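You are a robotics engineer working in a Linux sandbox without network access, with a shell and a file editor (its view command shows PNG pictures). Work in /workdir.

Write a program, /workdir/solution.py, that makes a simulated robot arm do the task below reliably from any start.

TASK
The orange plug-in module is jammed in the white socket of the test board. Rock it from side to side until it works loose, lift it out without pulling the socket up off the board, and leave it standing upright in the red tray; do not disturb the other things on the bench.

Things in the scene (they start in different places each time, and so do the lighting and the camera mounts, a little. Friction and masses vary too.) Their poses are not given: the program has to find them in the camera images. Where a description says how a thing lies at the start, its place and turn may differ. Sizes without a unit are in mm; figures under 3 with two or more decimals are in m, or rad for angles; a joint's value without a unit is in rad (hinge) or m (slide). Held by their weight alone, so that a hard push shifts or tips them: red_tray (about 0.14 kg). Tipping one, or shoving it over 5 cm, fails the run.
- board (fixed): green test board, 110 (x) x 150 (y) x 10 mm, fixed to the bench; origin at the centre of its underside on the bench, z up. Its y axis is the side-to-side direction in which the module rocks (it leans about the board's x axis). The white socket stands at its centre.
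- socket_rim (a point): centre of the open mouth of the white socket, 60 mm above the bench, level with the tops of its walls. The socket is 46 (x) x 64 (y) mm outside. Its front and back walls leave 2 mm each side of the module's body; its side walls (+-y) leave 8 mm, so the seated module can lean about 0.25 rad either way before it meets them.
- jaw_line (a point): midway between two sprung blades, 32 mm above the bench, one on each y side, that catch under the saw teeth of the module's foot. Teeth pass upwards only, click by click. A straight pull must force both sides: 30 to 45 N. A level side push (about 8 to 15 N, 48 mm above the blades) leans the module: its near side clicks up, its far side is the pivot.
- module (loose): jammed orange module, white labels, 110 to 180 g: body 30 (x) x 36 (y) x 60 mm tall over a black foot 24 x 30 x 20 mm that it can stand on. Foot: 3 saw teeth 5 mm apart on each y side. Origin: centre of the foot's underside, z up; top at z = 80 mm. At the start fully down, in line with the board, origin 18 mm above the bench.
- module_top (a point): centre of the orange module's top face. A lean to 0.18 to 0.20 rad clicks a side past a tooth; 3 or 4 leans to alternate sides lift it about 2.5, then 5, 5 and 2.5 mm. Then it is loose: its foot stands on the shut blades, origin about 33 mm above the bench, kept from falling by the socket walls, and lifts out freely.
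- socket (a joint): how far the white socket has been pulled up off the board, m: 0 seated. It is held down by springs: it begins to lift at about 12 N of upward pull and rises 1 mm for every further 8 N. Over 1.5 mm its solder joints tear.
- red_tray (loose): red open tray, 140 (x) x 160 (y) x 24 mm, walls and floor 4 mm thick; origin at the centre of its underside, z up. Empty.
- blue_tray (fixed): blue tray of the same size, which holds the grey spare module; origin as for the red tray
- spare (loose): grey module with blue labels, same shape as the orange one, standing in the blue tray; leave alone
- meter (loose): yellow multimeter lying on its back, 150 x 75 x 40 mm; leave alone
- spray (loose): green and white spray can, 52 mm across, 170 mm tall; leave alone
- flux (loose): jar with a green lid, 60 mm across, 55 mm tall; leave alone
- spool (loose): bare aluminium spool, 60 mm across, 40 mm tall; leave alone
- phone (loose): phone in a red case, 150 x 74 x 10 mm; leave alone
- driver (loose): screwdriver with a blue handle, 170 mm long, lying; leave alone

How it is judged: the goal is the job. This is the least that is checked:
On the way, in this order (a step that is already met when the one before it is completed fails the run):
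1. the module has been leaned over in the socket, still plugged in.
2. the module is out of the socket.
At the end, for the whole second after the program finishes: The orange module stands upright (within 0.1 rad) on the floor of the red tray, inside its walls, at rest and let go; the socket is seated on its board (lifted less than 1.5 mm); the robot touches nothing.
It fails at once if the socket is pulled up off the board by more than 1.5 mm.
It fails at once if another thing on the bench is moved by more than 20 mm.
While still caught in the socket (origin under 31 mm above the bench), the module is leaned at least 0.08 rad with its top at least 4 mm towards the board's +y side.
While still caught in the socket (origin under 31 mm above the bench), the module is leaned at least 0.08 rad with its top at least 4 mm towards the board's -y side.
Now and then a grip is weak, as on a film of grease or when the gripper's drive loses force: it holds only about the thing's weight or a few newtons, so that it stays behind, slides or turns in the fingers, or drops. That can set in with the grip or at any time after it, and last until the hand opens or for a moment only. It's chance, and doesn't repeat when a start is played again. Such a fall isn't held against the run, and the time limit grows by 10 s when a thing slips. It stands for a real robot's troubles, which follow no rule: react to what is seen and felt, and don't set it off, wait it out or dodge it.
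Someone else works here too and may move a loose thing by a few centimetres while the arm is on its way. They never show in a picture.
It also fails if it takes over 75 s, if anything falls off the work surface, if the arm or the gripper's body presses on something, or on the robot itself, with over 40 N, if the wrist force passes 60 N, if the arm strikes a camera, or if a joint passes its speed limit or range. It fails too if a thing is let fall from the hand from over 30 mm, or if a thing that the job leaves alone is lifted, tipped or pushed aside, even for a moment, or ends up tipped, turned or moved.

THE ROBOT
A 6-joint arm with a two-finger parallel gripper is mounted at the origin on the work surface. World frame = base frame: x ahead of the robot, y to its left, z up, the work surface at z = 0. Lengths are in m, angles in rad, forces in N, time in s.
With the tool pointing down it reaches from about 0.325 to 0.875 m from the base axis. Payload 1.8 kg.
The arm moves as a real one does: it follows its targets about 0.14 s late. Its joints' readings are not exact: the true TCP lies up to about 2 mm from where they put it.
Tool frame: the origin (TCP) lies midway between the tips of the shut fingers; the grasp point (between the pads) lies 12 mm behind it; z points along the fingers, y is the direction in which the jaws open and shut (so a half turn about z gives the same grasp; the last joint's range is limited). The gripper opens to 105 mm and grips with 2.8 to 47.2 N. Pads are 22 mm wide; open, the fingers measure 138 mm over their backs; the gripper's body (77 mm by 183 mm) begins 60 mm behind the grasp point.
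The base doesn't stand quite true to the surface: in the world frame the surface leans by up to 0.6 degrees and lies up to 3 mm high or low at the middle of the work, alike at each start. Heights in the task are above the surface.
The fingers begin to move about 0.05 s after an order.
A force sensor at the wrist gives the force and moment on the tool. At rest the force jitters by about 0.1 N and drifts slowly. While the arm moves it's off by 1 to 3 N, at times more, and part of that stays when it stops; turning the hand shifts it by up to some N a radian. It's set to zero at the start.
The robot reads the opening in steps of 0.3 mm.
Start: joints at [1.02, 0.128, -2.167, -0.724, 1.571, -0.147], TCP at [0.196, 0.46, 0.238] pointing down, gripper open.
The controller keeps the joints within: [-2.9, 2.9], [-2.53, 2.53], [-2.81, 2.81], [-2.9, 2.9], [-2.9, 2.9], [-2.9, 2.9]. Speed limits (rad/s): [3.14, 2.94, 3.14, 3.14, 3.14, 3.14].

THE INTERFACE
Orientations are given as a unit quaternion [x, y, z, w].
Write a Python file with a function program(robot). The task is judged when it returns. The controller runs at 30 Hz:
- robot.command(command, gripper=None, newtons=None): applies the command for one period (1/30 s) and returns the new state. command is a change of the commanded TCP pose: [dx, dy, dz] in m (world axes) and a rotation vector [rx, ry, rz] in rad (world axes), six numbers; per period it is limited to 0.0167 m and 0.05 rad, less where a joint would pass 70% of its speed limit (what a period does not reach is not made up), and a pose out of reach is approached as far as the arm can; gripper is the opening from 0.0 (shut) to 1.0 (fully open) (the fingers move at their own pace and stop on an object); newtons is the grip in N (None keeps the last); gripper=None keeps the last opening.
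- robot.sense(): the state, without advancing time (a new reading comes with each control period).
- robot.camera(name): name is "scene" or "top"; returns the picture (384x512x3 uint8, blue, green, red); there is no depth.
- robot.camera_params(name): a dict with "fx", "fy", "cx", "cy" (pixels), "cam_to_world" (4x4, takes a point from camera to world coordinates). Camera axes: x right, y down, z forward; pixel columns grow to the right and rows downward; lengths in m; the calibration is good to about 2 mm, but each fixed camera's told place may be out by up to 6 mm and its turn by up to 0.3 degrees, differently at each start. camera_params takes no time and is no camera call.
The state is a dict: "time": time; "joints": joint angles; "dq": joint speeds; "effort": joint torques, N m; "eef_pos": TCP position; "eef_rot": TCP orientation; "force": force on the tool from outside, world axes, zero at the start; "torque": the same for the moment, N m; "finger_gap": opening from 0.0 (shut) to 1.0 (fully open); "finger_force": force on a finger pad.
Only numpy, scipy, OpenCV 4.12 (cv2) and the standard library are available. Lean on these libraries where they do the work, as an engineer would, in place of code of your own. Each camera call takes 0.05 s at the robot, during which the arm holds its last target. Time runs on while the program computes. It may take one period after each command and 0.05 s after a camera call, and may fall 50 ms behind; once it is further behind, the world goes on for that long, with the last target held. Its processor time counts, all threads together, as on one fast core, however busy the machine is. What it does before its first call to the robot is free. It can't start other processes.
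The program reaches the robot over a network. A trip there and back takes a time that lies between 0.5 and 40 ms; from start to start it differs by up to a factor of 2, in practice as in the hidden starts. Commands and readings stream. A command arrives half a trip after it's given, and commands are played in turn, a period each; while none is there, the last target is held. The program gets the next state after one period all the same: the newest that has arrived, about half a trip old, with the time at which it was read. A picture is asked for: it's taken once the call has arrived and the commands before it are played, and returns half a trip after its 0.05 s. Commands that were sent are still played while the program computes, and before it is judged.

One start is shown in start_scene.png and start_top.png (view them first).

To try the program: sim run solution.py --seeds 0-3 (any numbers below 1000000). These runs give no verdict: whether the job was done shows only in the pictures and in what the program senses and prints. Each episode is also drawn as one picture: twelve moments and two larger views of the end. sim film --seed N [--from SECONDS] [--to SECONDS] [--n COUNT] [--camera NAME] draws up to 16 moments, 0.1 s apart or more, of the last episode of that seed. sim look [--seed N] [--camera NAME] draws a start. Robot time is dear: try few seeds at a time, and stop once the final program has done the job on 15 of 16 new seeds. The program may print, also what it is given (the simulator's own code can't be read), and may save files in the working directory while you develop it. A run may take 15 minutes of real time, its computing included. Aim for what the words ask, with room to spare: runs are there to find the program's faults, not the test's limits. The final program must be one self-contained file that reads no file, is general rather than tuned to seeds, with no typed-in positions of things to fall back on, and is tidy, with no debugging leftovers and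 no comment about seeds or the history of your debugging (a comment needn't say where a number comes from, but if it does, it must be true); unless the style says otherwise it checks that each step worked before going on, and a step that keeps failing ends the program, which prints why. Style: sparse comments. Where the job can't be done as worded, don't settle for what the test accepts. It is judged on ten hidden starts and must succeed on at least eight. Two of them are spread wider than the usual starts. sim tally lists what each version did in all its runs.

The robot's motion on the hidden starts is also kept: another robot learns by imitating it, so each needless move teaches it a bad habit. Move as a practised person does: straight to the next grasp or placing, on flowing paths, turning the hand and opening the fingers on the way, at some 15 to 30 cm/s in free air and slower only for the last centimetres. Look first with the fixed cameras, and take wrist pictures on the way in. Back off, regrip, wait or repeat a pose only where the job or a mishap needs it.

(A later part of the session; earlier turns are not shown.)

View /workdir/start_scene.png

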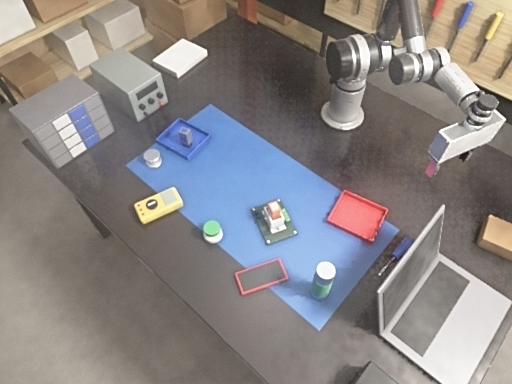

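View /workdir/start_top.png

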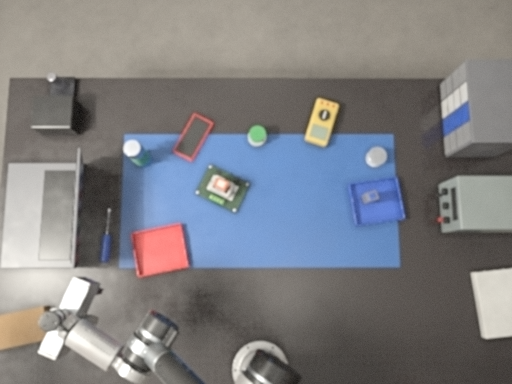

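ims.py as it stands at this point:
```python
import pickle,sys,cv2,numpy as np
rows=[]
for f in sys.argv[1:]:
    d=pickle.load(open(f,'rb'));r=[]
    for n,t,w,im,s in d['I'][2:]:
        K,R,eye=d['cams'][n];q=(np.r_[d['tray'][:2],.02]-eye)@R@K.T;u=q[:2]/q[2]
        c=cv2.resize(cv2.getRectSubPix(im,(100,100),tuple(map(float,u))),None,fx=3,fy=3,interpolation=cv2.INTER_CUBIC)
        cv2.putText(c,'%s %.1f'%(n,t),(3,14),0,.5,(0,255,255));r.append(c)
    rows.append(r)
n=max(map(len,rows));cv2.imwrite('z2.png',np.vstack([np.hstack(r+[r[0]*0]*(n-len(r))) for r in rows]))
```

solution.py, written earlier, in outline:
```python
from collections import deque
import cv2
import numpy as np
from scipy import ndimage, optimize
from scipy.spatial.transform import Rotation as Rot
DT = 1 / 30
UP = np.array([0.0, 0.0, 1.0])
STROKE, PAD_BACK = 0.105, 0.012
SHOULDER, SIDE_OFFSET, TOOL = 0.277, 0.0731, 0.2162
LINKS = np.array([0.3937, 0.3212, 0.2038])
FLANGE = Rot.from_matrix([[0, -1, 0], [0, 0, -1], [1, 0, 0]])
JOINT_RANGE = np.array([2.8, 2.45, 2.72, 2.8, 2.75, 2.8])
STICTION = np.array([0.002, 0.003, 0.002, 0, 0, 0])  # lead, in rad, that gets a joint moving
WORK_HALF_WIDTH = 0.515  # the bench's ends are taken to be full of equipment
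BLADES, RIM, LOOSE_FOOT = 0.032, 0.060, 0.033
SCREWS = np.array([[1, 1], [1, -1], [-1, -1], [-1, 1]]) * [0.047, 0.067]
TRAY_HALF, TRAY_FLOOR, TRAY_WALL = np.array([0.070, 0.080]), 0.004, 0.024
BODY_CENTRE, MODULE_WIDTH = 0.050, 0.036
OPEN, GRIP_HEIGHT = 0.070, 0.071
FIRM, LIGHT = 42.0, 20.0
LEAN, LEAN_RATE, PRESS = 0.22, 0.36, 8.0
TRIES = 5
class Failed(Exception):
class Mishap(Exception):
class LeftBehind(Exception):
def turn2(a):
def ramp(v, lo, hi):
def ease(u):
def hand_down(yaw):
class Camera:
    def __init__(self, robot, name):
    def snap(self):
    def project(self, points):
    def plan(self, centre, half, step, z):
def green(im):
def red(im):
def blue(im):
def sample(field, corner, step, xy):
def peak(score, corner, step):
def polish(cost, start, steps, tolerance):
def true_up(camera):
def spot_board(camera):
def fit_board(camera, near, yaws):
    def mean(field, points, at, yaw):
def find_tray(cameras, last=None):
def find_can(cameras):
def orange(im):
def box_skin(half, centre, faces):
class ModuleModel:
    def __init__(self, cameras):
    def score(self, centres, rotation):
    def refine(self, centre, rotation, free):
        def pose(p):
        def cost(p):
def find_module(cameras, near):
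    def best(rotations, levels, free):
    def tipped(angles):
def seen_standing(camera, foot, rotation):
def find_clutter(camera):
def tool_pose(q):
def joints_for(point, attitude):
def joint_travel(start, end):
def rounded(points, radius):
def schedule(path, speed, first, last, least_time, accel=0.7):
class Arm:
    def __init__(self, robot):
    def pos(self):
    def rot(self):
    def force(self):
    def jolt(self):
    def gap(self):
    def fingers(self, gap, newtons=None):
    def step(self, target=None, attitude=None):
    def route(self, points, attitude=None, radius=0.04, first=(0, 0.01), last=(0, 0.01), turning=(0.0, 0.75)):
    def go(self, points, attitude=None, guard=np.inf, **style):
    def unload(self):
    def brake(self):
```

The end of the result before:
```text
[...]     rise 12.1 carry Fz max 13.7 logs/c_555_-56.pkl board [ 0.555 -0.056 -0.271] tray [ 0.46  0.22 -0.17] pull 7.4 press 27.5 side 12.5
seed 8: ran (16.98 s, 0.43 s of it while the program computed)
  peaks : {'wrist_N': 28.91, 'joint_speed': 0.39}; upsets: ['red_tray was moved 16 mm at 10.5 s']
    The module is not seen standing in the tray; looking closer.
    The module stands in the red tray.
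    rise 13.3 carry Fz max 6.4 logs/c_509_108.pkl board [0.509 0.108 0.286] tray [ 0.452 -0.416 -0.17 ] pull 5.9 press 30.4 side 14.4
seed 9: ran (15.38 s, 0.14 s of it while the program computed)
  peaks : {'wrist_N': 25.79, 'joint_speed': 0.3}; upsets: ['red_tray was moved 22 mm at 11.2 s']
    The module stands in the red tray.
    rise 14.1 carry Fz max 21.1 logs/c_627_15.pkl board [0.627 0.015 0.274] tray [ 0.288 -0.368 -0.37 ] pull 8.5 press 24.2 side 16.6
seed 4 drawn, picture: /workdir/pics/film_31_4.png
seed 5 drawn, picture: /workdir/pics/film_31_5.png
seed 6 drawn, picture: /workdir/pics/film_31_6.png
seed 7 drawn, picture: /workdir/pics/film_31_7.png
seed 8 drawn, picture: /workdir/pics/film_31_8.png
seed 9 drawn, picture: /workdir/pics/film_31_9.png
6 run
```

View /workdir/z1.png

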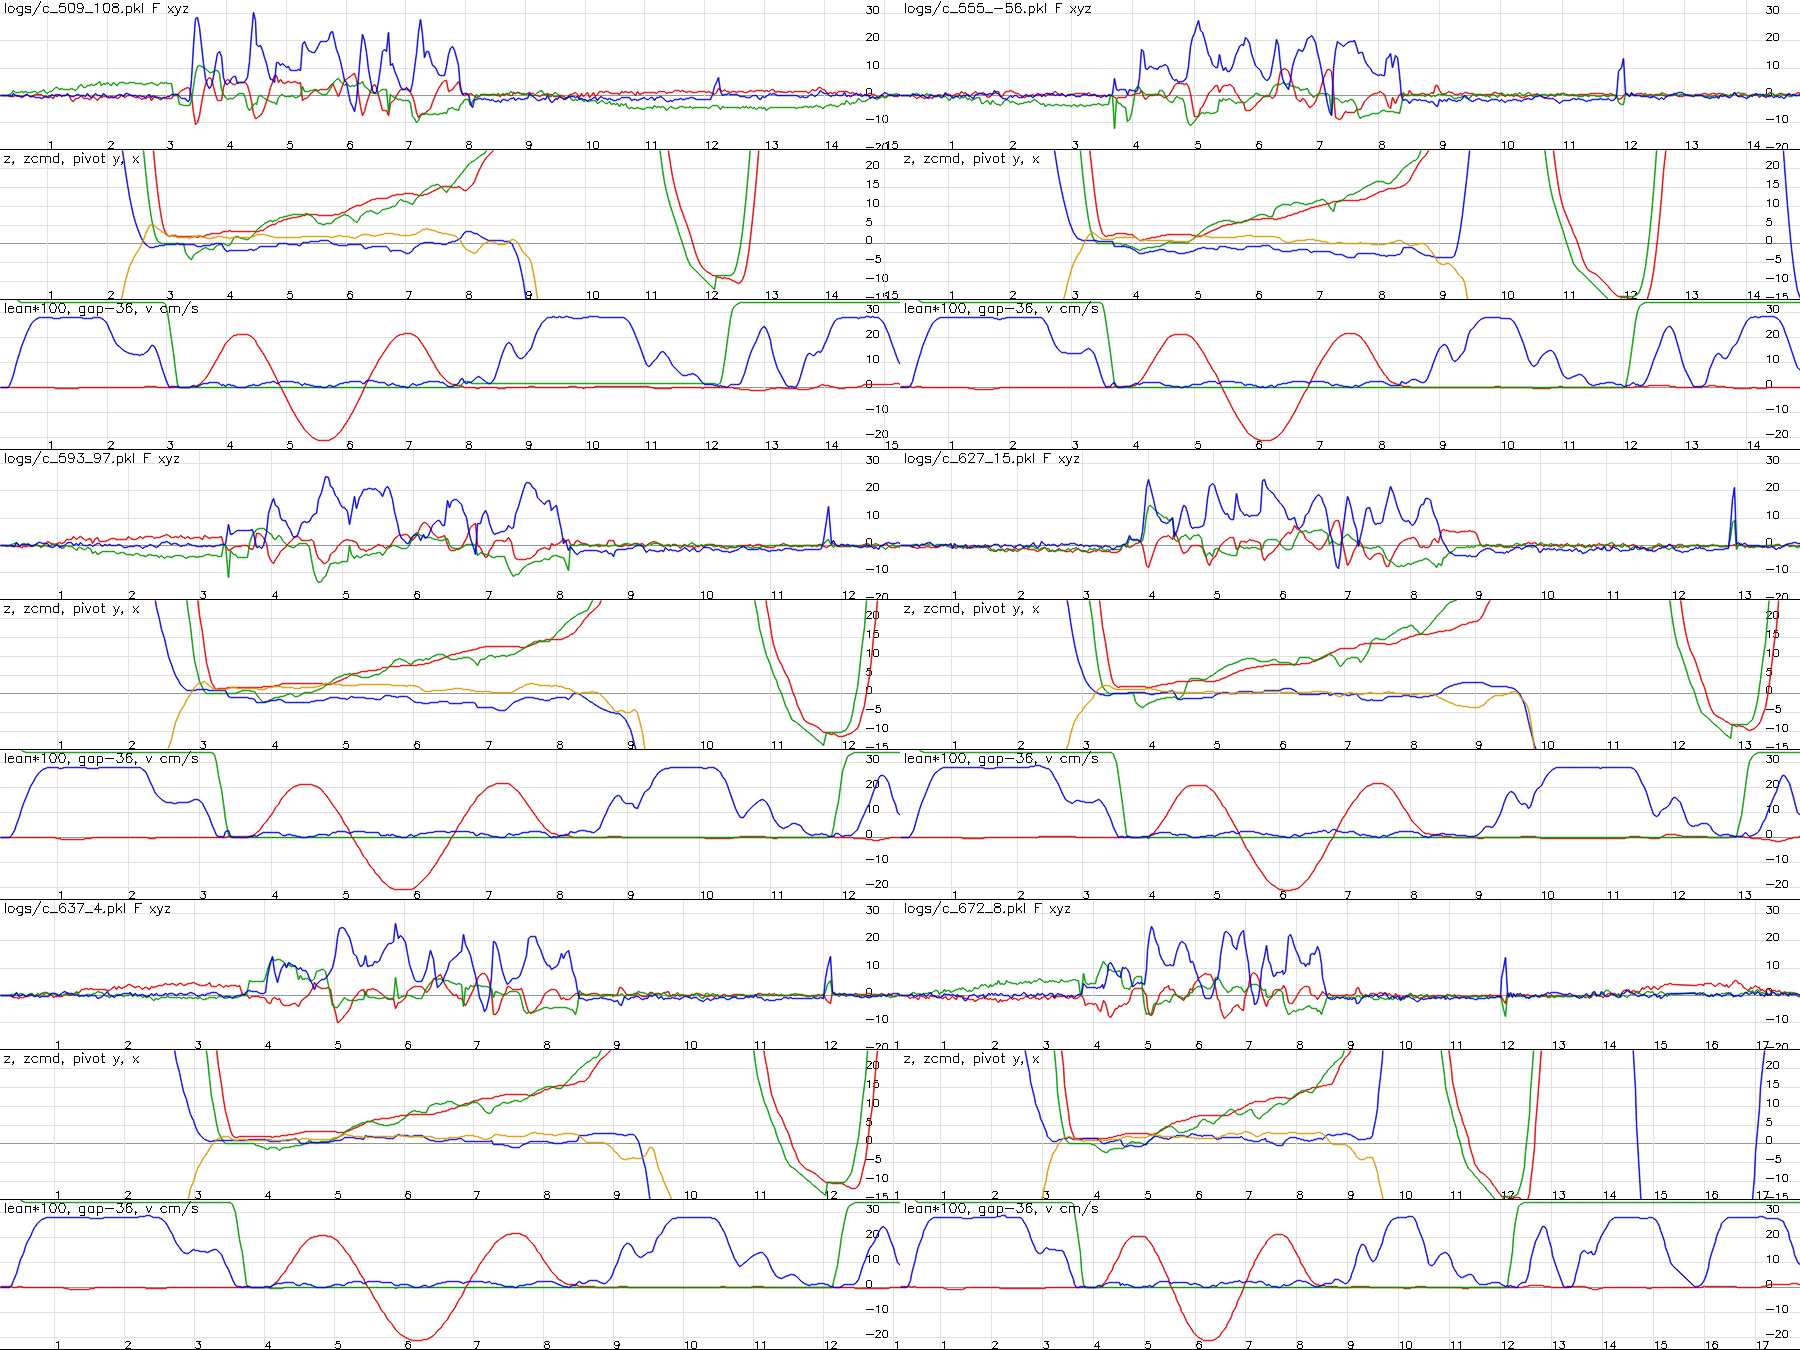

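```bash
cd /workdir; cat > ims.py <<'E'
import pickle,sys,cv2,numpy as np
from solution import orange
rows=[]
for f in sys.argv[1:]:
    d=pickle.load(open(f,'rb'));r=[]
    for n,t,w,im,s in d['I'][3:6]:
        K,R,eye=d['cams'][n];q=(np.r_[d['tray'][:2],.04]-eye)@R@K.T;u=q[:2]/q[2]
        c=cv2.getRectSubPix(im,(60,60),tuple(map(float,u)));o=cv2.cvtColor(np.uint8(255*orange(c.astype('f'))),cv2.COLOR_GRAY2BGR)
        c=cv2.resize(np.hstack([c,o]),None,fx=5,fy=5,interpolation=cv2.INTER_NEAREST)
        cv2.putText(c,'%s %.1f'%(n,t),(3,14),0,.5,(0,255,255));r.append(c)
    rows.append(r)
n=max(map(len,rows));cv2.imwrite('z2.png',np.vstack([np.hstack(r+[r[0]*0]*(n-len(r))) for r in rows]))
E
python3 ims.py logs/c_672* logs/c_555* logs/c_509* logs/c_637*
```

View /workdir/z2.png

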